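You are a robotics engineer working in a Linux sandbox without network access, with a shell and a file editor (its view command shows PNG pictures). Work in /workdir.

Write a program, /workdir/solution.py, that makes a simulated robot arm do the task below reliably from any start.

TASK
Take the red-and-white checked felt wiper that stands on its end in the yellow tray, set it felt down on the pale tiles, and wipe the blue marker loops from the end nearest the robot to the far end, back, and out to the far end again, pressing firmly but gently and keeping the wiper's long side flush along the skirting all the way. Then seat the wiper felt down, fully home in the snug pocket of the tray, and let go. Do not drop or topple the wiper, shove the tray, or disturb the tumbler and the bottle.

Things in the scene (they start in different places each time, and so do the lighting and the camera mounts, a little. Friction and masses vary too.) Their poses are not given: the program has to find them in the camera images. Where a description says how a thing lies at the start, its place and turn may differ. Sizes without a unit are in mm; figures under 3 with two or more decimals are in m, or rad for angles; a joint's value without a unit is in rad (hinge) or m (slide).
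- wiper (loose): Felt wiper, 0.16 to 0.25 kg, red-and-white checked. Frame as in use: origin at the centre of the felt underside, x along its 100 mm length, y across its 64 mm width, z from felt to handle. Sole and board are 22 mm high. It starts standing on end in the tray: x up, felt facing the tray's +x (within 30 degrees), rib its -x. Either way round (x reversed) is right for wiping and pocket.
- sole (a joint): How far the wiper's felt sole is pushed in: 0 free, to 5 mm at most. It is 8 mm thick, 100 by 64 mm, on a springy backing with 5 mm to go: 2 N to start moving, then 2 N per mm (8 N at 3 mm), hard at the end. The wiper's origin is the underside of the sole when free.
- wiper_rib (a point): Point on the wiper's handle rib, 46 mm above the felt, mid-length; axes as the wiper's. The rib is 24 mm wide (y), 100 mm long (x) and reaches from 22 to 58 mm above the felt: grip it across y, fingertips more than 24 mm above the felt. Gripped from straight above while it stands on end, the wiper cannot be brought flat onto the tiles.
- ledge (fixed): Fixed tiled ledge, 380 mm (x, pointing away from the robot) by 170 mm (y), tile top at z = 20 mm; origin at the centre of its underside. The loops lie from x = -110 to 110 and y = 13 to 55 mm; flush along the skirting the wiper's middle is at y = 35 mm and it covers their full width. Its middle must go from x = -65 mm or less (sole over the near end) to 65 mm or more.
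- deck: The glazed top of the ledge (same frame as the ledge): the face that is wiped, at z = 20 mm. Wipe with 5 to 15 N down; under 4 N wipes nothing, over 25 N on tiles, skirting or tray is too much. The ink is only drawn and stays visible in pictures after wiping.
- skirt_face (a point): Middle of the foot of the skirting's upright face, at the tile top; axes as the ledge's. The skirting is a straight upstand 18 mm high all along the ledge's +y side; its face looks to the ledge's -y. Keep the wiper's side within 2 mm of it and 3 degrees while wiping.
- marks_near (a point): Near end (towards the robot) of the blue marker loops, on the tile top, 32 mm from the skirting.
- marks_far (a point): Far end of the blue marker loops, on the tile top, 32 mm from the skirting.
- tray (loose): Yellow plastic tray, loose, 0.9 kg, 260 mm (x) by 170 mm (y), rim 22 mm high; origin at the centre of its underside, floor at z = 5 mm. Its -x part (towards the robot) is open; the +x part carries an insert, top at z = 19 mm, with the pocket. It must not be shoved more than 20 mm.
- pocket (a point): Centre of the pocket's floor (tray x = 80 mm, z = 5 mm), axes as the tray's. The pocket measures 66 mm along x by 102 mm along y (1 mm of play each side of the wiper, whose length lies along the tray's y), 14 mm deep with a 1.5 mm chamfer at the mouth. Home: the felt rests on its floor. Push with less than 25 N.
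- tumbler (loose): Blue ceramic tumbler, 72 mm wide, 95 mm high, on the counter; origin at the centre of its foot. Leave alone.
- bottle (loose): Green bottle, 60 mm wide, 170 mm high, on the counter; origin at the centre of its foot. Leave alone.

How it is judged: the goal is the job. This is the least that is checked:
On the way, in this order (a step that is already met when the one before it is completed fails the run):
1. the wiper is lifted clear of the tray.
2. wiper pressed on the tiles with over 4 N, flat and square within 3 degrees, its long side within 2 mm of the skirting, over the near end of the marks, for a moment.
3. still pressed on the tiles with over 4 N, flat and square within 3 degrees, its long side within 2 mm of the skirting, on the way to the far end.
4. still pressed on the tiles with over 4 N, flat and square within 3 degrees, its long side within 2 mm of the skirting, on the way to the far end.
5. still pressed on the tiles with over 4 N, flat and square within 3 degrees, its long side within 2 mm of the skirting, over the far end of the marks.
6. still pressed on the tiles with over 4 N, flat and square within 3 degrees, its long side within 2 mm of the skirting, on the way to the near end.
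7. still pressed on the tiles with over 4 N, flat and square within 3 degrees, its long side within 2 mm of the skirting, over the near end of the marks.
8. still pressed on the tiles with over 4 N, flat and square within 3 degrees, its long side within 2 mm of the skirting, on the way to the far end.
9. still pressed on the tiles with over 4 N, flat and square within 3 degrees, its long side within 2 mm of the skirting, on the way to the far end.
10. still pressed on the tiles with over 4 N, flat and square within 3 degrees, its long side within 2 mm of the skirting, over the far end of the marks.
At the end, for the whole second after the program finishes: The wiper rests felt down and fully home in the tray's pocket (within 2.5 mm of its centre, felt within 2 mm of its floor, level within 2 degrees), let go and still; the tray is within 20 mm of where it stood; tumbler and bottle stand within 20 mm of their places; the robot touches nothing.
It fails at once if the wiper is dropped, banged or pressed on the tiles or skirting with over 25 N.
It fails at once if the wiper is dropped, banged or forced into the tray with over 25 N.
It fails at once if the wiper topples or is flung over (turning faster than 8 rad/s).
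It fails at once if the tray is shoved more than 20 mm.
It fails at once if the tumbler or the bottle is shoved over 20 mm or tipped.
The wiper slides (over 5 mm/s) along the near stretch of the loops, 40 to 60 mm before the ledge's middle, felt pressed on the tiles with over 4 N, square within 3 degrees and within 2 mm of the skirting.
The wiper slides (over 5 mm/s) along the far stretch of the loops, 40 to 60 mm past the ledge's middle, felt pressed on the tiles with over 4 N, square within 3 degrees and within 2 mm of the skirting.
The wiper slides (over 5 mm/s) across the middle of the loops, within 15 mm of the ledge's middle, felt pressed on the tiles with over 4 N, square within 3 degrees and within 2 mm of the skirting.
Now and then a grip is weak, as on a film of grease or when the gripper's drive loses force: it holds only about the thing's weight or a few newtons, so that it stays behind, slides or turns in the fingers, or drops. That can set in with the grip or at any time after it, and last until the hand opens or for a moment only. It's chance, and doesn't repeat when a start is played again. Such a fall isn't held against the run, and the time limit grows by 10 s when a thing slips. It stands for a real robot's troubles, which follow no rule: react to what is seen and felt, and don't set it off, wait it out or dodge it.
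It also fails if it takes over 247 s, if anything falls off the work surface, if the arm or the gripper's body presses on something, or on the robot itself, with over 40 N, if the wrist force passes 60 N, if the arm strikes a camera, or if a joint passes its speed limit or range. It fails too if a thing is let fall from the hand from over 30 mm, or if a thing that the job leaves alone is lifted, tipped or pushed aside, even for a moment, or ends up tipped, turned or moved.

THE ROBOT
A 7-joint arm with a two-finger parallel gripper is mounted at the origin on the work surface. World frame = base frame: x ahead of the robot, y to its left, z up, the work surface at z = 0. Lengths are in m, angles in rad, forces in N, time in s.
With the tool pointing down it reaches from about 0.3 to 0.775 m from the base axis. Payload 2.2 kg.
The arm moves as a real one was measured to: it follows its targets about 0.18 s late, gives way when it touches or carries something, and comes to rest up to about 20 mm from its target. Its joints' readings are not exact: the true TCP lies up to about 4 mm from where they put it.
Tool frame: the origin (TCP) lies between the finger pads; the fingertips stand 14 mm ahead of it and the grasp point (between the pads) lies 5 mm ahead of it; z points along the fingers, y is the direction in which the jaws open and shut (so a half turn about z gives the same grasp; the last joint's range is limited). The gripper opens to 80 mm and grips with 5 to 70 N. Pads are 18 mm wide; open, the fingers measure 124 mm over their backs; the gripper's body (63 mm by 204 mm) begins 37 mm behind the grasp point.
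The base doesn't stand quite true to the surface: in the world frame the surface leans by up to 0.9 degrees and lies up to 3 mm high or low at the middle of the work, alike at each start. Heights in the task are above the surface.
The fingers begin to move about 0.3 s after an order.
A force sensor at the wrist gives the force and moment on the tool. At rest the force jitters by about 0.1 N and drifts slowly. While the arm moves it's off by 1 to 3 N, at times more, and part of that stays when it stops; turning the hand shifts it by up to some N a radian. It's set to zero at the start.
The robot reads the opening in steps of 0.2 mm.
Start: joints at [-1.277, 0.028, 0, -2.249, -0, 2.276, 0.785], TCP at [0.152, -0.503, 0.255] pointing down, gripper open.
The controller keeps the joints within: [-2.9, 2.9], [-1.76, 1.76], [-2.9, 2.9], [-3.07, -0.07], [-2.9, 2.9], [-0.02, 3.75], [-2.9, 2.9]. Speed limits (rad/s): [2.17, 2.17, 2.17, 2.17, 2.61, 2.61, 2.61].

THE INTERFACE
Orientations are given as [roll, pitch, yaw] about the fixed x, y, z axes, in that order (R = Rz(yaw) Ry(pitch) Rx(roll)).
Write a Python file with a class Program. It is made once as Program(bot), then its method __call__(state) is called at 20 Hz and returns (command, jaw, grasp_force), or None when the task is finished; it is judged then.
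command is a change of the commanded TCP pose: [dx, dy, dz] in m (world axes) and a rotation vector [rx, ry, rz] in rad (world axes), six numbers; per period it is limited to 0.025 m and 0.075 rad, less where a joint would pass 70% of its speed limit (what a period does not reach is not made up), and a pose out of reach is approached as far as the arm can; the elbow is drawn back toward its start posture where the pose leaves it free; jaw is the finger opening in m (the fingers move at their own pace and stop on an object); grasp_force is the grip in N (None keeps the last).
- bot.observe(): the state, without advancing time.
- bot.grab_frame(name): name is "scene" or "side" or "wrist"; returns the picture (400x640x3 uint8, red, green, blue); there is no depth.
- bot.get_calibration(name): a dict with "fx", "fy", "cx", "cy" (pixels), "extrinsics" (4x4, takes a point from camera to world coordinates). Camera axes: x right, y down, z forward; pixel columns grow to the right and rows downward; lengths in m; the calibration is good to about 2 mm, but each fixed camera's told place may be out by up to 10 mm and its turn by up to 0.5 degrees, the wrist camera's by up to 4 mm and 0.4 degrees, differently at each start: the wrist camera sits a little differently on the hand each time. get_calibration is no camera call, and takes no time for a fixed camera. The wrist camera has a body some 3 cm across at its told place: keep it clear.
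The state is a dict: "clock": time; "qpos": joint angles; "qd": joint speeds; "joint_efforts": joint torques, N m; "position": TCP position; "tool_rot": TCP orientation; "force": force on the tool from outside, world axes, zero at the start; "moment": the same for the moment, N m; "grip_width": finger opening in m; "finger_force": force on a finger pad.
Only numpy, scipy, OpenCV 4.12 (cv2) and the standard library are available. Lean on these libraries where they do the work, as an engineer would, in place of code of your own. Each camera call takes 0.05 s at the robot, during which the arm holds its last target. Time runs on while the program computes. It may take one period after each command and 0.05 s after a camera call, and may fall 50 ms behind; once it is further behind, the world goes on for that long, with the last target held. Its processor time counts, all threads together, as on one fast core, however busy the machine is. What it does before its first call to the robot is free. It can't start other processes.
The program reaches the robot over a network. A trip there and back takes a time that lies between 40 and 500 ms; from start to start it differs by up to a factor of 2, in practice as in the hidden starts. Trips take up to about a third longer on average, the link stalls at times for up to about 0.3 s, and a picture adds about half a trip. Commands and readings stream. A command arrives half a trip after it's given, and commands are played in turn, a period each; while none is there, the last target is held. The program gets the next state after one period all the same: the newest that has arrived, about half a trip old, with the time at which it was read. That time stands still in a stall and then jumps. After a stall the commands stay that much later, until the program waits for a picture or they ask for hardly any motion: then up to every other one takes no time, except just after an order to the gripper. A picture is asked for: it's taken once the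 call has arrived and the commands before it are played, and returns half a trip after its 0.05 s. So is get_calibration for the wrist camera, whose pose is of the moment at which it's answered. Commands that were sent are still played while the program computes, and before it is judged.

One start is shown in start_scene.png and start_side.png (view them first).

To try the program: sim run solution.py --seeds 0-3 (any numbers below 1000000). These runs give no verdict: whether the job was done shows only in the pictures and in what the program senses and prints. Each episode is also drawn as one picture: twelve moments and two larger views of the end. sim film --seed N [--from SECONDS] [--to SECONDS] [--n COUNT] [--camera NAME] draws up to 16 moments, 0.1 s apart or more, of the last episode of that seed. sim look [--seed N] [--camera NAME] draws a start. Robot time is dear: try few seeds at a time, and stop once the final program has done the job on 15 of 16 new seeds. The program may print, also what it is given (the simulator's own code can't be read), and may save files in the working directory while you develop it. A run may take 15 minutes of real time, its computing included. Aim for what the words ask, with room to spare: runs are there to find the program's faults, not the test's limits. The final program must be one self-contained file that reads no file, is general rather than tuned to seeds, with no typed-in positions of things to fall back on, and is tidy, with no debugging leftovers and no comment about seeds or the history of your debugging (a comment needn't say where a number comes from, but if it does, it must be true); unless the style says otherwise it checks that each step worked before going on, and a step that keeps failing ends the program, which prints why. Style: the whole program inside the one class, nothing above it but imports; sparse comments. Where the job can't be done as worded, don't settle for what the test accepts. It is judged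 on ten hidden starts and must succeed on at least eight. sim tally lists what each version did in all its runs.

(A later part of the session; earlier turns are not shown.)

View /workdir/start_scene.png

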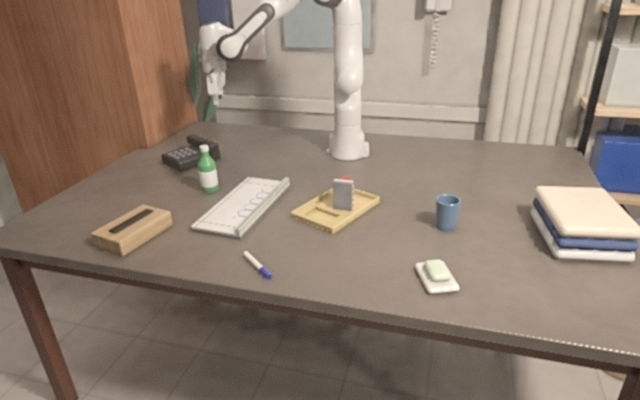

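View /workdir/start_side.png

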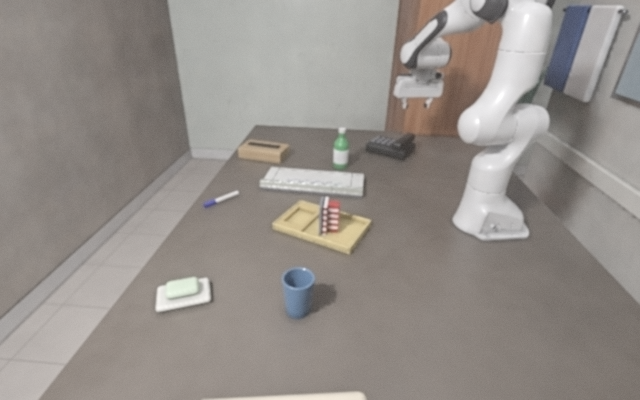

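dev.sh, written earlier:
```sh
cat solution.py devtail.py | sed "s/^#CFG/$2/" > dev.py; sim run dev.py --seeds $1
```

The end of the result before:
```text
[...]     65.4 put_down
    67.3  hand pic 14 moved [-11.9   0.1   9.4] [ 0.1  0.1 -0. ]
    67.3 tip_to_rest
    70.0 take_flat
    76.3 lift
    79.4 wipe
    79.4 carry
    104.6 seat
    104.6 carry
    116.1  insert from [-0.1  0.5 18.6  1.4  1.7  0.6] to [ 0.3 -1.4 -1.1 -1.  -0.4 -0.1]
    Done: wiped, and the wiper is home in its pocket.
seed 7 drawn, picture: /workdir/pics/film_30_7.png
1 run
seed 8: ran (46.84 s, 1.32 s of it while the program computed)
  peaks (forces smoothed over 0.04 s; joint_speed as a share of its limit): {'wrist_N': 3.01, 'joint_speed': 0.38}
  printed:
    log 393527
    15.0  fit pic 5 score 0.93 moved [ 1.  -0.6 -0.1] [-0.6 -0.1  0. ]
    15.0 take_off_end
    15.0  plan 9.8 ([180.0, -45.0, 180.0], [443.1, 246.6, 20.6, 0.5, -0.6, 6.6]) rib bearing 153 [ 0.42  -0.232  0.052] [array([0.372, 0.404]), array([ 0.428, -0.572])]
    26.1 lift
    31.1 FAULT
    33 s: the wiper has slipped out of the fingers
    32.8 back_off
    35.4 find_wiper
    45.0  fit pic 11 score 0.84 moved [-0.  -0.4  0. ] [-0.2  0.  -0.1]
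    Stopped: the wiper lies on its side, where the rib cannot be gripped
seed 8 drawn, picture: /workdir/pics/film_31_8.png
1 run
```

```bash
cd /workdir && python3 rv.py pics 393527 "range(6,12)"
```

View /workdir/m2.png

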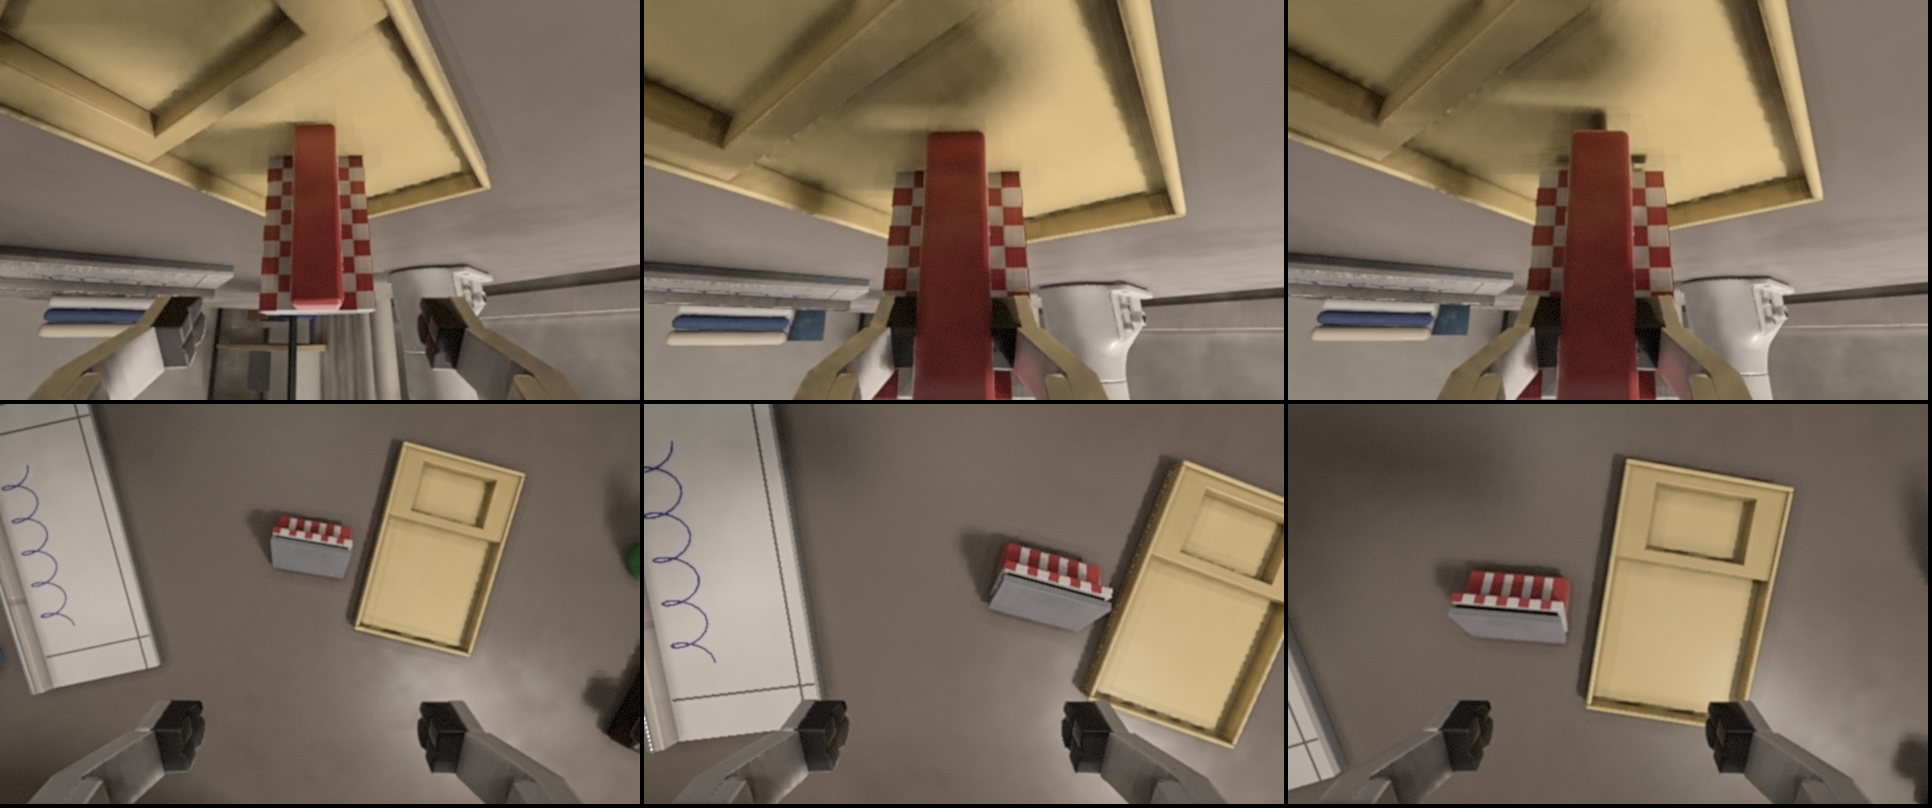

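```bash
cd /workdir && cat > e.py <<'E'
exec(open('ed.py').read())
rep("""                else:
                    raise self.Failure('the wiper lies on its side, where the rib cannot be gripped')
""","""                elif abs(self.wiper[2, 1]) > .6:
                    yield from self.stand_up()
                else:
                    raise self.Failure('the wiper lies in a way that offers no grip')
""")
rep("yield from self.turn(turn_grasp, turned)","yield from self.restand(turn_grasp, turned)")
rep("""    def lay_route(self, start, grasp, place):""","""    def high_route(self, start, goal, height=.13):""")
rep("""[self.raised(T, max(.13 - T[2, 3], .01)) for T in (start, place @ grasp)]""","""[self.raised(T, max(height - T[2, 3], .01)) for T in (start, goal)]""")
rep("self.lay_route(self.ref, self.held, place)","self.high_route(self.ref, place @ self.held)")
rep("self.lay_route(wiper @ grasp, grasp, place)","self.high_route(wiper @ grasp, place @ grasp)")
between("    def turn(self","        yield from self.take(grasp)\n        yield from self.move(self.raised(self.ref, .008)",'''    def stand_up(self):
        """Take a wiper that has fallen on its side by an upper corner of its board and stand it on the tiles."""
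        if self.wiper[2, 1] < 0:
            self.wiper = self.wiper @ self.frame(rpy=(0, 0, np.pi))
        best = (np.inf,)
        for bearing in np.radians(np.arange(0, 360, 45)):
            stood = self.ledge @ self.frame((0, -.01, .07), (0, -np.pi / 2, bearing)) @ self.frame((0, 0, -.029))
            later = self.plan_lay(stood, (45,), (0,))[0]
            for end, yaw in itertools.product((1, -1), (0, np.pi)) if later < np.inf else ():
                grasp = self.frame((end * .036, .027, .011), (-np.pi / 2, 0, -end * .52)) @ self.down((0, 0, .005), yaw)
                place = stood @ self.frame(rpy=(0, 0, 0 if end > 0 else np.pi))
                via = self.high_route(self.wiper @ grasp, place @ grasp, .16)
                cost = later + self.assess(self.approach(self.wiper @ grasp) + via + [place @ grasp])
                if cost < best[0]:
                    best = (cost, grasp, place, via)
        if best[0] == np.inf:
            raise self.Failure('there is no safe way to reach the fallen wiper')
        yield from self.restand(*best[1:])

    def restand(self, grasp, place, via=()):
        """Stand the wiper on end at a new place. The next grip's picture shows whether it worked."""
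''')
rep("self.travel(self.raised(turned @ grasp, .008))","self.travel(*via, self.raised(place @ grasp, .008))")
rep("""if not .02 < self.state['grip_width'] < .028:
            raise self.Setback('the fingers did not close on the rib')""","""if not .014 < self.state['grip_width'] < .028:
            raise self.Setback('the fingers did not close on the wiper')""")
rep("self.state['grip_width'] < .018","self.state['grip_width'] < .013")
rep("Look at the wiper from close by and grip its rib.","Look at the wiper from close by and grip it.")
rep("did not reach its place before the rib","did not reach its place in front of the wiper")
rep("on its way to the rib","on its way to the wiper")
save()
E
python3 e.py; sed -i 's/take_off_end turn/take_off_end restand stand_up/' devtail.py; F='score 0.9[5-9]\|score 1.00\|_edges'; sh dev.sh 8 "FAULT=('lift',0,5,.8,.03,5)"| grep -v "$F"
```

```text
seed 8: ran (182.42 s, 5.12 s of it while the program computed)
  peaks (forces smoothed over 0.04 s; joint_speed as a share of its limit): {'wrist_N': 11.23, 'joint_speed': 0.41}
  printed:
    log 393527
    15.0  fit pic 5 score 0.93 moved [ 1.2 -0.2 -0. ] [ 0.3 -0.   0. ]
    15.0 take_off_end
    15.0  plan 9.7 ([180.0, -45.0, 180.0], [443.3, 246.7, 20.8, 0.5, -0.6, 6.6]) rib bearing 153 [ 0.42  -0.232  0.053] [array([0.372, 0.404]), array([ 0.428, -0.572])]
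    26.0 lift
    31.1 FAULT
    33 s: the wiper has slipped out of the fingers
    32.8 back_off
    35.3 find_wiper
    44.9  fit pic 11 score 0.91 moved [-0.  -0.  -0.1] [ 0.1 -0.  -0.1]
    44.9 stand_up
    44.9 restand
    57 s: the fingers did not close on the wiper
    57.0 back_off
    59.5 find_wiper
    71.0  fit pic 15 score 0.91 moved [-0.1 -0.1 -0.1] [ 0.   0.  -0.1]
    71.0 stand_up
    71.0 restand
    96.0 take_off_end
    96.0  plan 9.0 ([180.0, -45.0, 180.0], [443.3, 246.7, 20.8, 0.5, -0.6, 6.6]) rib bearing -151 [0.508 0.213 0.072] [array([0.372, 0.404]), array([ 0.428, -0.572])]
    108.2 lift
    117.6 put_down
    124.6 tip_to_rest
    126.9 take_flat
    135.7 lift
    139.4 wipe
    139.4 carry
    165.3 seat
    165.3 carry
    177.0  insert from [-0.4 -0.5 18.7 -0.7  2.8  3.2] to [ 0.1 -0.5 -2.2  0.6 -0.1  0.1]
    Done: wiped, and the wiper is home in its pocket.
seed 8 drawn, picture: /workdir/pics/film_32_8.png
1 run
```

```bash
cd /workdir && python3 - <<'E'
from rv import *
r=run('393527')
for l in r['log']:
    if 53<l['clock']<58 or 78<l['clock']<84:
        if round(l['clock']*20)%5==0: print(round(l['clock'],2),l['jaw'],round(l['grip_width']*1e3,1),round(l['finger_force'],1),l['force'].round(1))
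E
sim film --seed 8 --from 50 --to 98 --n 16 --camera scene
```

```text
53.27 0.08 79.9 0.0 [ 5.2  8.  -3.3]
53.51 0.08 79.9 0.0 [ 5.3  8.3 -2.9]
53.76 0.08 79.9 0.0 [ 5.   7.5 -3.1]
54.02 0.08 79.9 0.0 [ 4.9  7.9 -3. ]
54.23 0.08 79.9 0.0 [ 5.4  7.9 -3.1]
54.5 0.08 79.9 0.0 [ 5.   8.  -3.3]
54.77 0.08 79.9 0.0 [ 4.9  8.2 -3. ]
55.0 0.08 79.9 0.0 [ 5.1  7.8 -3. ]
55.23 0 79.9 0.0 [ 5.3  7.9 -2.7]
55.5 0 79.9 0.0 [ 5.1  8.  -2.8]
56.02 0 79.7 0.0 [ 4.9  8.  -2.9]
56.48 0 36.1 0.0 [ 4.9  7.8 -2.9]
56.74 0 13.8 54.9 [ 5.2  8.  -5. ]
57.02 0.08 13.8 54.9 [ 5.1  7.8 -4.9]
57.48 0.08 13.8 54.9 [ 5.2  7.6 -5. ]
78.5 0.08 79.9 0.0 [ 6.8  6.4 -1. ]
78.74 0.08 79.9 0.0 [ 6.9  6.2 -0.9]
79.25 0.08 79.9 0.0 [ 6.6  6.3 -0.4]
79.5 0.08 79.9 0.0 [ 6.7  6.7 -0.9]
79.74 0.08 79.9 0.0 [ 6.9  6.8 -0.4]
80.23 0.08 79.9 0.0 [ 6.6  6.6 -0.5]
80.5 0.08 79.9 0.0 [ 6.5  6.6 -0.7]
80.74 0 79.9 0.0 [ 6.6  6.7 -0.5]
80.99 0 79.9 0.0 [ 6.8  6.8 -0.4]
81.25 0 79.9 0.0 [ 6.8  6.8 -0.6]
81.74 0 41.1 0.0 [ 6.8  6.7 -0.6]
82.0 0 15.4 35.8 [ 6.4  6.4 -2.5]
82.25 0 14.3 54.4 [ 6.7  6.7 -2.3]
82.49 0 14.3 54.4 [ 6.7  6.6 -2.4]
82.52 0 14.3 54.4 [ 6.8  6.6 -2.5]
82.74 0 14.3 54.4 [ 6.8  6.4 -2.3]
82.99 0 14.3 54.4 [ 6.8  6.3 -2.2]
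83.01 0 14.3 54.4 [ 6.8  6.4 -2.2]
83.03 0 14.3 54.4 [ 6.8  6.6 -2.3]
83.23 0 14.3 54.4 [ 6.5  6.5 -2.4]
83.99 0 14.3 54.4 [ 6.7  6.8 -2.4]
picture: /workdir/pics/part_2_8.png
```

View /workdir/pics/part_2_8.png

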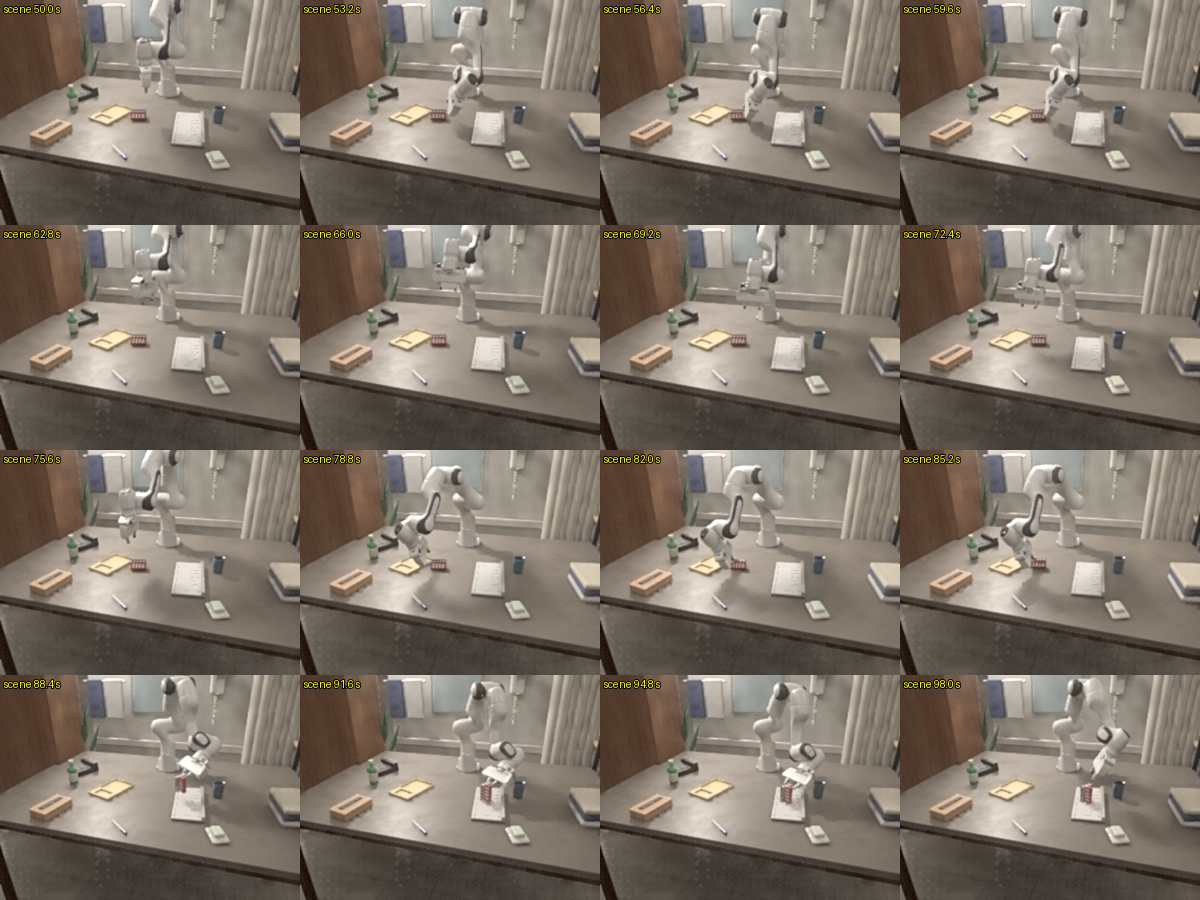

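```bash
cd /workdir && sed -i "s/if not .014 < self.state/if not .01 < self.state/; s/self.state\['grip_width'\] < .013/self.state['grip_width'] < .009/" solution.py; F='score 0.9[5-9]\|score 1.00\|_edges'; sh dev.sh 9 "FAULT=('lift',0,4.4,.12,.0242,5)"| grep -v "$F";  sh dev.sh 11 "FAULT=('seat',0,2.2,.8,.03,5)"| grep -v "$F"
```

```text
seed 9: ran (133.25 s, 1.37 s of it while the program computed)
  peaks (forces smoothed over 0.04 s; joint_speed as a share of its limit): {'wrist_N': 12.41, 'joint_speed': 0.44}
  printed:
    log 400979
    12.5  fit pic 5 score 0.90 moved [ 0.   0.3 -0. ] [ 0.4 -0.  -0.1]
    12.5 take_off_end
    12.5  plan 12.8 ([180.0, -45.0, 180.0], [428.3, -176.4, 16.1, 0.5, -0.6, 6.5]) rib bearing -39 [0.53  0.175 0.055] [array([0.58, 0.46]), array([ 0.568, -0.456])]
    25.4 lift
    29.8 FAULT
    31 s: the wiper has slipped out of the fingers
    30.9 back_off
    33.4 find_wiper
    45.9  fit pic 11 score 0.94 moved [ 0.3 -0.3 -0.1] [-0.5 -0.1  0. ]
    45.9 take_off_end
    45.9  plan 13.4 ([180.0, -45.0, 180.0], [428.3, -176.4, 16.1, 0.5, -0.6, 6.5]) rib bearing -31 [0.525 0.148 0.055] [array([0.58, 0.46]), array([ 0.568, -0.456])]
    58.4 lift
    67.0 put_down
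    73.7 tip_to_rest
    75.9 take_flat
    88.4 lift
    92.2 wipe
    92.2 carry
    117.6 seat
    117.6 carry
    128.0  insert from [-0.  -0.1 19.1 -0.7 -0.4  0. ] to [-0.2  1.1 -1.   0.3 -0.4  0.1]
    Done: wiped, and the wiper is home in its pocket.
seed 9 drawn, picture: /workdir/pics/film_33_9.png
1 run
seed 11: ran (125.83 s, 4.52 s of it while the program computed)
  peaks (forces smoothed over 0.04 s; joint_speed as a share of its limit): {'wrist_N': 11.66, 'joint_speed': 0.37}
  printed:
    log 409147
    13.0  fit pic 5 score 0.93 moved [ 0.5  0.3 -0.1] [0.6 0.  0.1]
    13.0 take_off_end
    13.0  plan 10.1 ([180.0, 45.0, 0.0], [443.0, 117.9, 17.8, 0.7, -0.4, -10.7]) rib bearing 134 [ 0.494 -0.2    0.05 ] [array([0.464, 0.436]), array([ 0.488, -0.436])]
    19.7  fit pic 6 score 0.88 moved [ 0.1 -2.8 -2.3] [-0.5 -0.   0. ]
    25.2 lift
    34.4 put_down
    41.0 tip_to_rest
    43.6 take_flat
    51.3 lift
    55.0 wipe
    55.0 carry
    79.9 seat
    79.9 carry
    82.1 FAULT
    84.3  hand pic 15 moved [ -2.3  -1.6 -15.3] [-2.3  1.5  0.7]
    84 s: the wiper has slipped in the fingers
    84.3 back_off
    84.3 put_down
    84 s: the wiper has slipped out of the fingers
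    87.2 find_wiper
    97.0 take_flat
    106.3 lift
    110.0 seat
    110.0 carry
    120.9  insert from [-0.1  0.3 19.2  0.4 -0.  -0.4] to [-0.  -0.  -0.4 -0.7  0.2 -0.1]
    Done: wiped, and the wiper is home in its pocket.
seed 11 drawn, picture: /workdir/pics/film_34_11.png
1 run
```

```bash
cd /workdir && sed -i 's/^OFF=None;FAULT=None/OFF=None;FAULT=None;TIP=0/; s/        r=super().plan_lay(w,\*a)/&\n        if TIP and not a and r[1] is not None: r=(r[0],r[1],r[2]@s.frame(rpy=(0,TIP,0)))/' devtail.py; F='score 0.9[5-9]\|score 1.00\|_edges'; sh dev.sh 2 "TIP=-.55"| grep -v "$F"; python3 - <<'E'
from rv import *
r=run('401038');t=[float(e.split()[0]) for e in r['ev'] if 'tip_to' in e][0];print(t)
import os;os.system(f'python3 rv.py ledge 401038 {t-4} {t+7}')
E
```

View /workdir/m.png

```text
seed 2: ran (92.85 s, 1.26 s of it while the program computed)
  peaks (forces smoothed over 0.04 s; joint_speed as a share of its limit): {'wrist_N': 11.45, 'joint_speed': 0.38}
  printed:
    log 401038
    12.7  fit pic 5 score 0.93 moved [ 0.4 -0.6  0.3] [-0.5  0.1  0.1]
    12.7 take_off_end
    12.7  plan 7.8 ([180.0, -45.0, 180.0], [396.7, 278.2, 20.2, 0.8, -31.9, -9.9]) rib bearing -174 [ 0.426 -0.072  0.052] [array([0.544, 0.452]), array([ 0.588, -0.392])]
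    22.6 lift
    31.0 put_down
    36.4 tip_to_rest
    41.7 take_flat
    49.1 lift
    52.4 wipe
    52.4 carry
    77.0 seat
    77.0 carry
    88.0  insert from [ 0.  -0.5 18.7 -0.3 -0.   0.5] to [ 0.2 -0.  -1.1  0.9 -0.1 -0. ]
    Done: wiped, and the wiper is home in its pocket.
seed 2 drawn, picture: /workdir/pics/film_35_2.png
1 run
36.4
```

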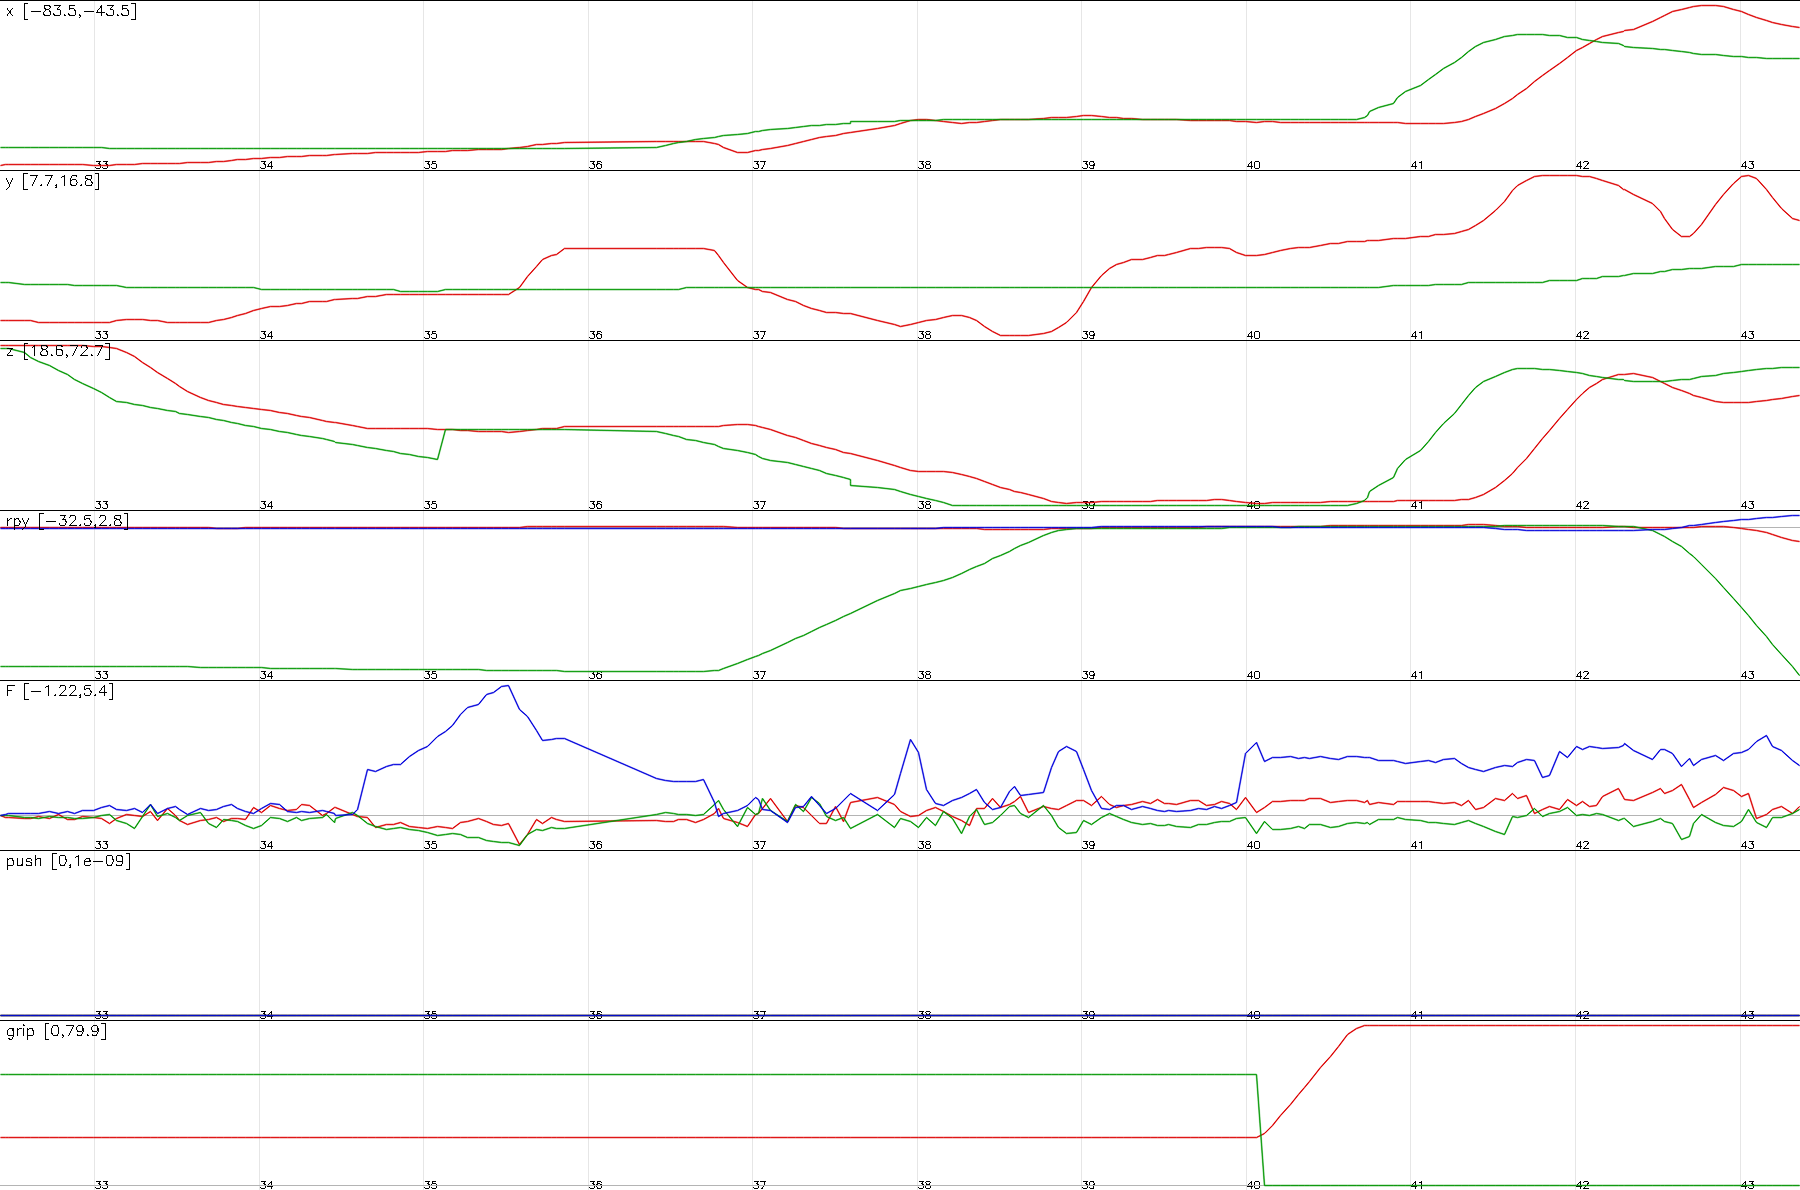

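```bash
cd /workdir && cat > e.py <<'E'
exec(open('ed.py').read())
rep("""            turn_cost, turn_grasp, turned = self.plan_turn()
            if turn_cost < cost:
                yield from self.restand(turn_grasp, turned)
""","""            turn_cost, *turn = self.plan_turn()
            if turn_cost < cost:
                yield from self.restand(*turn)
""")
rep("""        best = (np.inf, None, None)
        for bearing in np.radians((60""","""        centred = self.nudge(self.wiper, np.r_[middle - self.apply(self.wiper, (0, 0, .029)), 0, 0, 0])
        best = (np.inf,)
        for bearing in np.radians((60""")
rep("best = (cost, grasp, turned)","best = (cost, grasp, turned, [self.raised(centred @ grasp, .008)])")
rep("def restand(self, grasp, place, via=()):","def restand(self, grasp, place, via):")
rep("down, aside, drag, slack, base = self.PRESS + 2, self.LEAN_ON, 0, 0, None","down, aside, drag, slack, base, forces = self.PRESS + 2, self.LEAN_ON, 0, 0, None, []")
rep("""                    slack += pressed < 5 or place[1] < base[1] - .004
""","""                    askew = np.linalg.norm(self.gap(self.ref, self.tool)[3:]) > .04
                    slack += pressed < 5 or place[1] < base[1] - .004 or askew
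                    forces.append(pressed)
""")
rep("""'the wiper lost touch with the tiles or the skirting')
        self.wiped = True
""","""'the wiper did not stay flat and flush')
        self.report(f'wiped with {min(forces):.1f} to {max(forces):.1f} N')
        self.wiped = True
""")
rep("""                break
            yield from self.move(self.raised(home(yaw) @ self.held, .024), .03)
""","""                break
            self.report('the wiper caught on the lip of the pocket')
            yield from self.move(self.raised(home(yaw) @ self.held, .024), .03)
""")
rep("""    def report(self, setback):
        print(f'{self.state["clock"]:.0f} s: {setback}')""","""    def report(self, news):
        print(f'{self.state["clock"]:.0f} s: {news}')""")
save()
import re
for m in re.findall(r'def (\w+)',s)+re.findall(r'\b([A-Z][A-Z_]{2,})\b',s):
    if len(re.findall(r'\b'+m+r'\b',s))<2: print('unused',m)
print(max(map(len,s.split('\n'))),s.count('\n'))
E
python3 e.py; grep -n '#' solution.py; sim run solution.py --seeds 100-103
```

```text
unused __init__
unused __call__
unused INTER_LINEAR
unused BORDER_CONSTANT
unused INTER_AREA
122 1108
27:    # Model of the arm: springs, joint friction, standing torque error and offsets of the joints' readings.
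34:    # The counter's lean against the base, about x and y.
42:    # How far the wiper's pose may be off, along and about its own axes.
76:    # ---- the job ----
295:        # If the wiper keeps landing on the lip, aim a little to each side in turn.
360:    # ---- handling ----
535:    # ---- the arm ----
565:        # The arm runs a varying time behind, so its error is taken to the nearest of the recent references.
579:        # The target leads by as much as the springs need to overcome friction and carry the load.
684:    # ---- geometry ----
735:    # ---- pictures ----
823:                # Wood, and the wiper's red at a glancing angle, are red but not deep red.
976:    # ---- the wiper in pictures ----
1007:            # Closed on the rib, the fingers can hide only the board.
seed 100: ran (120.23 s, 1.5 s of it while the program computed)
  peaks (forces smoothed over 0.04 s; joint_speed as a share of its limit): {'wrist_N': 11.16, 'joint_speed': 0.4}
  printed:
    68 s: the grip has gone weak
    104 s: wiped with 8.3 to 11.3 N
    Done: wiped, and the wiper is home in its pocket.
seed 101: ran (96.99 s, 2.7 s of it while the program computed)
  peaks (forces smoothed over 0.04 s; joint_speed as a share of its limit): {'wrist_N': 11.33, 'joint_speed': 0.48}
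  printed:
    80 s: wiped with 8.7 to 11.2 N
    Done: wiped, and the wiper is home in its pocket.
seed 102: ran (94.33 s, 2.67 s of it while the program computed)
  peaks (forces smoothed over 0.04 s; joint_speed as a share of its limit): {'wrist_N': 11.76, 'joint_speed': 0.49}
  printed:
    78 s: wiped with 8.1 to 11.9 N
    Done: wiped, and the wiper is home in its pocket.
seed 103: ran (101.99 s, 1.29 s of it while the program computed)
  peaks (forces smoothed over 0.04 s; joint_speed as a share of its limit): {'wrist_N': 11.48, 'joint_speed': 0.59}
  printed:
    86 s: wiped with 9.1 to 11.3 N
    Done: wiped, and the wiper is home in its pocket.
seed 100 drawn, picture: /workdir/pics/film_39_100.png
seed 101 drawn, picture: /workdir/pics/film_39_101.png
seed 102 drawn, picture: /workdir/pics/film_39_102.png
seed 103 drawn, picture: /workdir/pics/film_39_103.png
4 run
```

View /workdir/pics/film_39_100.png

```bash
cd /workdir && sim run solution.py --seeds 104-107
```

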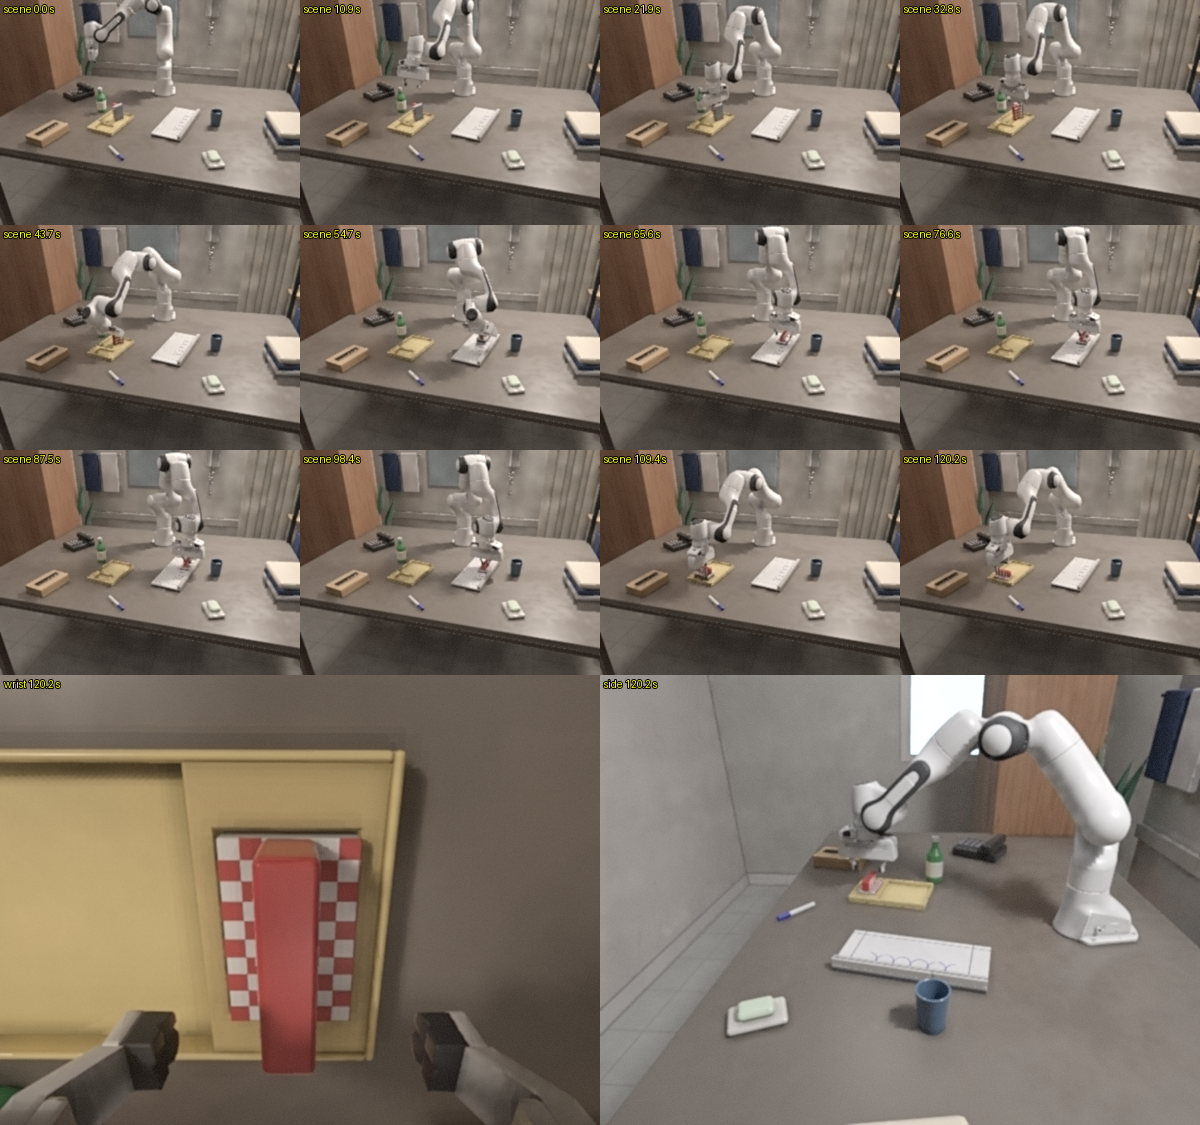

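```text
seed 104: ran (98.32 s, 1.27 s of it while the program computed)
  peaks (forces smoothed over 0.04 s; joint_speed as a share of its limit): {'wrist_N': 11.47, 'joint_speed': 0.44}
  printed:
    82 s: wiped with 8.3 to 11.9 N
    Done: wiped, and the wiper is home in its pocket.
seed 105: ran (95.5 s, 2.18 s of it while the program computed)
  peaks (forces smoothed over 0.04 s; joint_speed as a share of its limit): {'wrist_N': 11.51, 'joint_speed': 0.47}
  printed:
    78 s: wiped with 8.8 to 11.3 N
    Done: wiped, and the wiper is home in its pocket.
seed 106: ran (98.27 s, 2.37 s of it while the program computed)
  peaks (forces smoothed over 0.04 s; joint_speed as a share of its limit): {'wrist_N': 11.47, 'joint_speed': 0.51}
  printed:
    83 s: wiped with 8.7 to 11.6 N
    Done: wiped, and the wiper is home in its pocket.
seed 107: ran (109.44 s, 3.26 s of it while the program computed)
  peaks (forces smoothed over 0.04 s; joint_speed as a share of its limit): {'wrist_N': 10.93, 'joint_speed': 0.44}
  printed:
    93 s: wiped with 8.6 to 11.6 N
    Done: wiped, and the wiper is home in its pocket.
seed 104 drawn, picture: /workdir/pics/film_43_104.png
seed 105 drawn, picture: /workdir/pics/film_43_105.png
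seed 106 drawn, picture: /workdir/pics/film_43_106.png
seed 107 drawn, picture: /workdir/pics/film_43_107.png
4 run
```

```bash
cd /workdir && sim run solution.py --seeds 108-111
```

```text
seed 108: ran (100.71 s, 2.39 s of it while the program computed)
  peaks (forces smoothed over 0.04 s; joint_speed as a share of its limit): {'wrist_N': 11.15, 'joint_speed': 0.38}
  printed:
    84 s: wiped with 8.8 to 11.1 N
    Done: wiped, and the wiper is home in its pocket.
seed 109: ran (99.02 s, 1.29 s of it while the program computed)
  peaks (forces smoothed over 0.04 s; joint_speed as a share of its limit): {'wrist_N': 11.75, 'joint_speed': 0.49}
  printed:
    83 s: wiped with 8.3 to 11.3 N
    Done: wiped, and the wiper is home in its pocket.
seed 110: ran (110.56 s, 4.28 s of it while the program computed)
  peaks (forces smoothed over 0.04 s; joint_speed as a share of its limit): {'wrist_N': 11.35, 'joint_speed': 0.37}
  printed:
    94 s: wiped with 6.6 to 11.7 N
    Done: wiped, and the wiper is home in its pocket.
seed 111: ran (95.22 s, 1.65 s of it while the program computed)
  peaks (forces smoothed over 0.04 s; joint_speed as a share of its limit): {'wrist_N': 11.2, 'joint_speed': 0.37}
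  printed:
    79 s: wiped with 9.0 to 11.5 N
    Done: wiped, and the wiper is home in its pocket.
seed 108 drawn, picture: /workdir/pics/film_47_108.png
seed 109 drawn, picture: /workdir/pics/film_47_109.png
seed 110 drawn, picture: /workdir/pics/film_47_110.png
seed 111 drawn, picture: /workdir/pics/film_47_111.png
4 run
```

```bash
cd /workdir && sim run solution.py --seeds 112-115; python3 - <<'E'
import cv2,glob,numpy as np
fs=[glob.glob(f'pics/film_*_{s}.png')[0] for s in range(100,116)]
im=[cv2.resize(cv2.imread(f)[675:],(640,240),interpolation=cv2.INTER_AREA) for f in fs];im+=[im[0]*0]*2
cv2.imwrite('m3.png',np.vstack([np.hstack(im[i:i+3]) for i in range(0,18,3)]))
E
sim tally | tail -12; sim film --seed 110 --from 76 --to 93 --n 12 --camera wrist
```

View /workdir/m3.png

```text
seed 112: ran (97.0 s, 2.7 s of it while the program computed)
  peaks (forces smoothed over 0.04 s; joint_speed as a share of its limit): {'wrist_N': 10.65, 'joint_speed': 0.38}
  printed:
    81 s: wiped with 8.6 to 11.5 N
    Done: wiped, and the wiper is home in its pocket.
seed 113: ran (113.32 s, 2.6 s of it while the program computed)
  peaks (forces smoothed over 0.04 s; joint_speed as a share of its limit): {'wrist_N': 11.49, 'joint_speed': 0.37}
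  printed:
    96 s: wiped with 7.7 to 11.4 N
    Done: wiped, and the wiper is home in its pocket.
seed 114: ran (179.54 s, 6.25 s of it while the program computed)
  peaks (forces smoothed over 0.04 s; joint_speed as a share of its limit): {'wrist_N': 10.55, 'joint_speed': 0.42}
  printed:
    48 s: the grip has gone weak
    132 s: wiped with 8.6 to 11.4 N
    146 s: the wiper caught on the lip of the pocket
    157 s: the wiper caught on the lip of the pocket
    165 s: the wiper caught on the lip of the pocket
    Done: wiped, and the wiper is home in its pocket.
seed 115: ran (111.82 s, 3.67 s of it while the program computed)
  peaks (forces smoothed over 0.04 s; joint_speed as a share of its limit): {'wrist_N': 11.5, 'joint_speed': 0.39}
  printed:
    96 s: wiped with 8.9 to 11.2 N
    Done: wiped, and the wiper is home in its pocket.
seed 112 drawn, picture: /workdir/pics/film_51_112.png
seed 113 drawn, picture: /workdir/pics/film_51_113.png
seed 114 drawn, picture: /workdir/pics/film_51_114.png
seed 115 drawn, picture: /workdir/pics/film_51_115.png
4 run
version 7, dev.py: 6 runs, on seeds 5,10-14; peak wrist force 35 N, highest fall 0 mm, largest shift of a thing to be left alone 0 mm
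version 8, dev.py: 2 runs, on seeds 13-14; peak wrist force 12 N, highest fall 0 mm, largest shift of a thing to be left alone 0 mm
version 9, dev.py: 1 runs, on seeds 13; peak wrist force 12 N, highest fall 0 mm, largest shift of a thing to be left alone 0 mm
version 10, dev.py: 1 runs, on seeds 5; peak wrist force 12 N, highest fall 0 mm, largest shift of a thing to be left alone 0 mm
version 11, dev.py: 1 runs, on seeds 6; peak wrist force 12 N, highest fall 0 mm, largest shift of a thing to be left alone 0 mm
version 12, dev.py: 1 runs, on seeds 7; peak wrist force 12 N, highest fall 0 mm, largest shift of a thing to be left alone 0 mm
version 13, dev.py: 1 runs, on seeds 8; peak wrist force 3 N, highest fall 14 mm, largest shift of a thing to be left alone 0 mm
version 14, dev.py: 1 runs, on seeds 8; peak wrist force 11 N, highest fall 14 mm, largest shift of a thing to be left alone 0 mm
version 15, dev.py: 1 runs, on seeds 9; peak wrist force 12 N, highest fall 28 mm, largest shift of a thing to be left alone 0 mm
version 16, dev.py: 1 runs, on seeds 11; peak wrist force 12 N, highest fall 21 mm, largest shift of a thing to be left alone 0 mm
version 17, dev.py: 1 runs, on seeds 2; peak wrist force 11 N, highest fall 0 mm, largest shift of a thing to be left alone 0 mm
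version 18, solution.py as it stands: 16 runs, on seeds 100-115; peak wrist force 12 N, highest fall 0 mm, largest shift of a thing to be left alone 0 mm
picture: /workdir/pics/part_3_110.png
```

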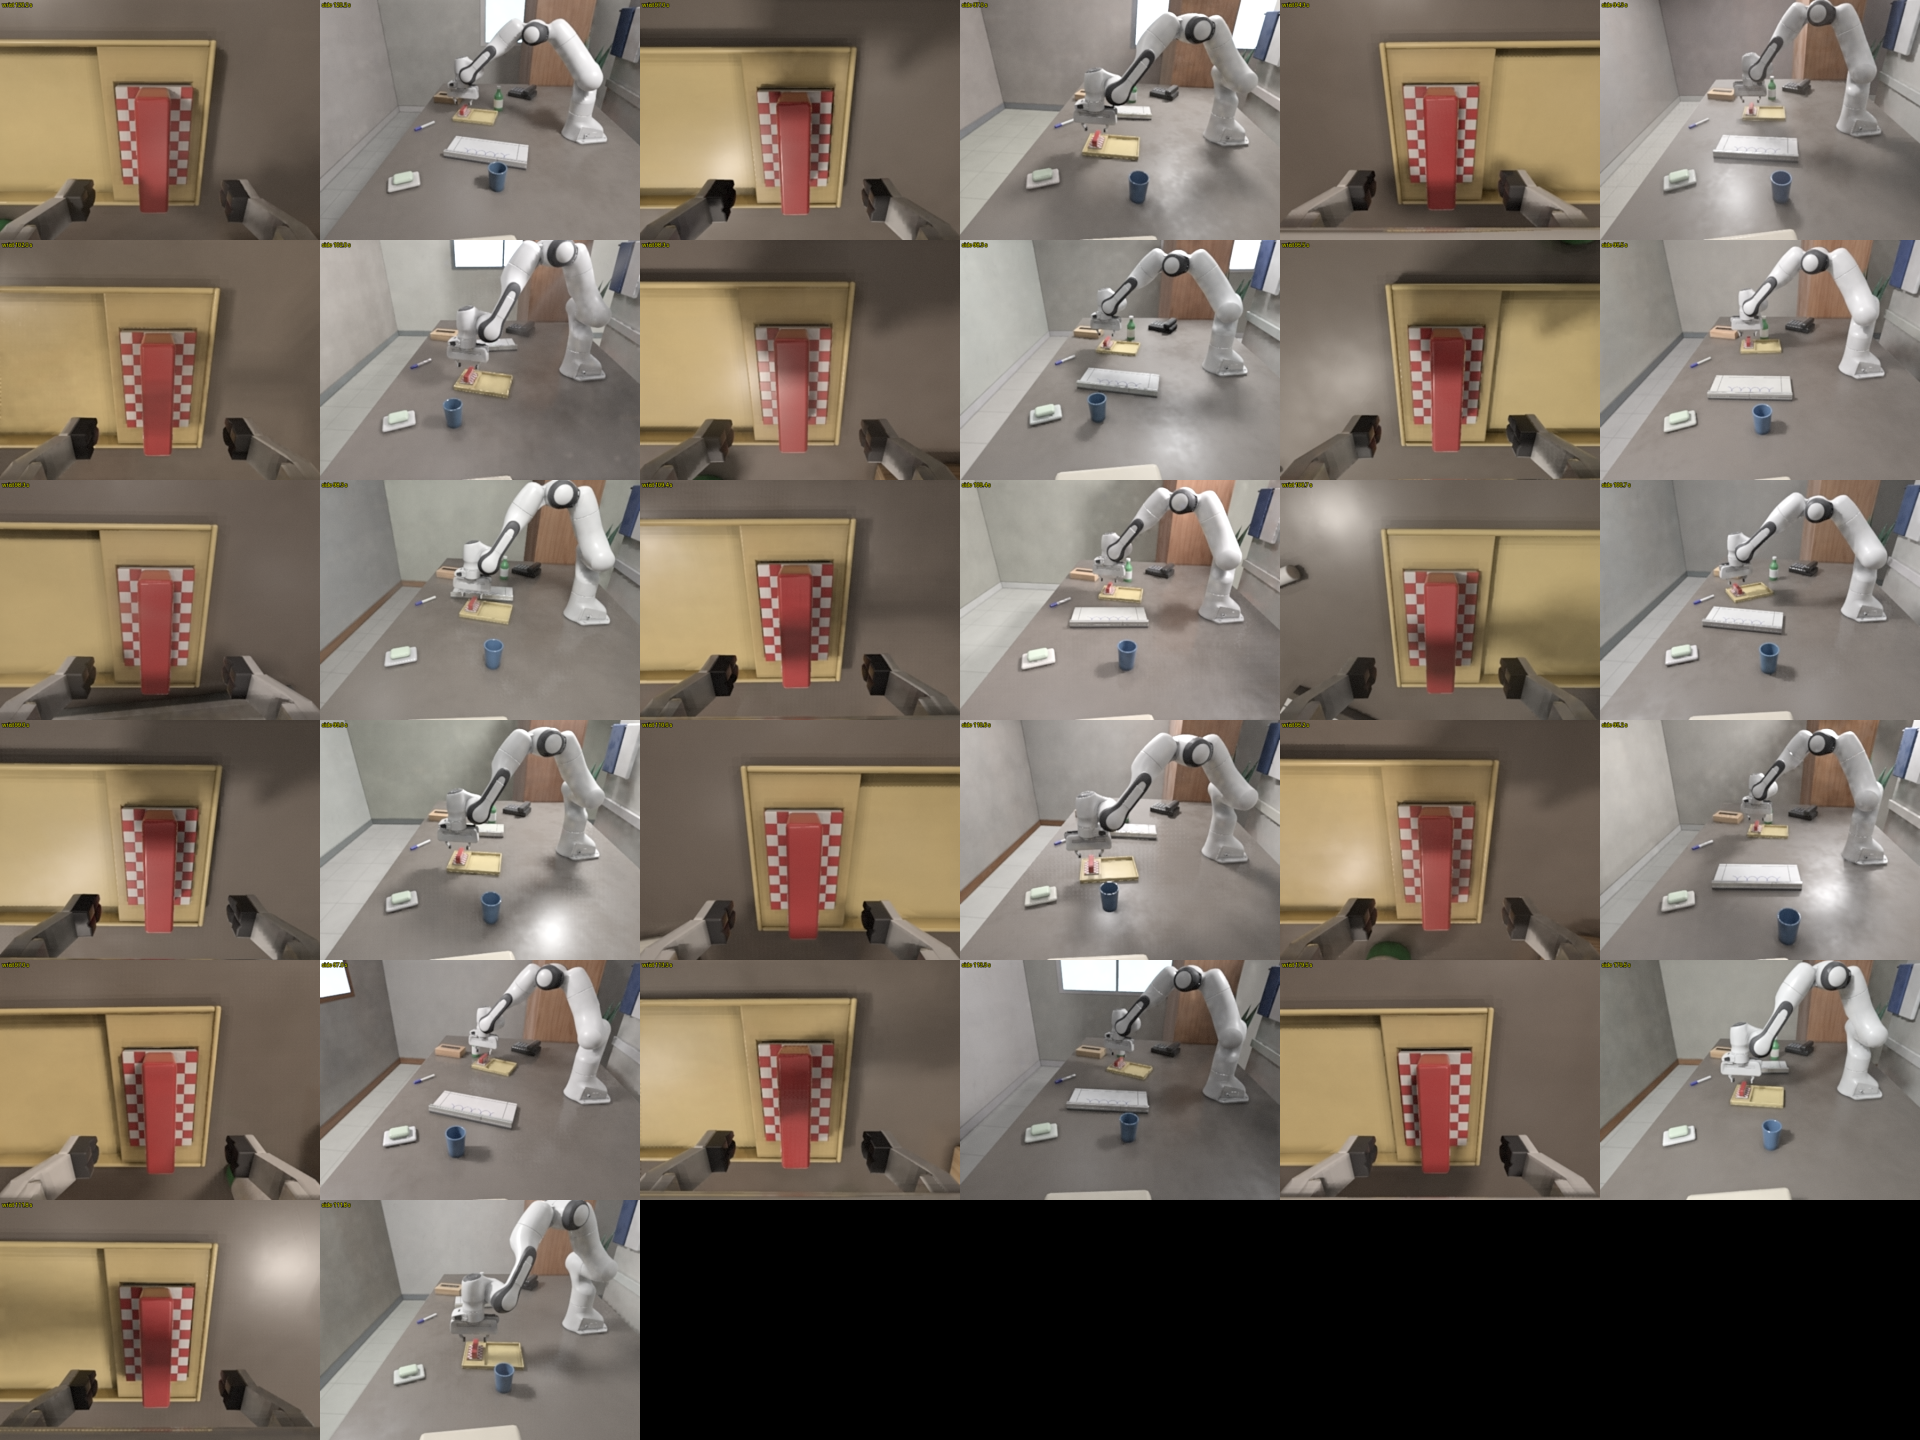

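View /workdir/pics/part_3_110.png

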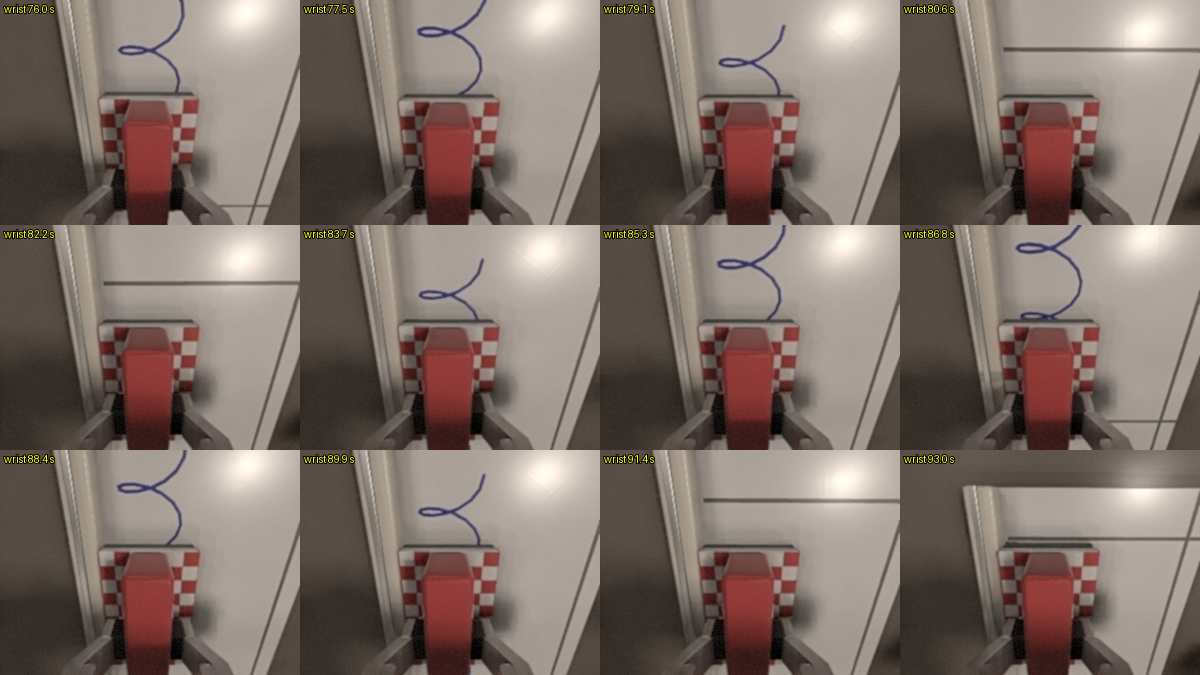

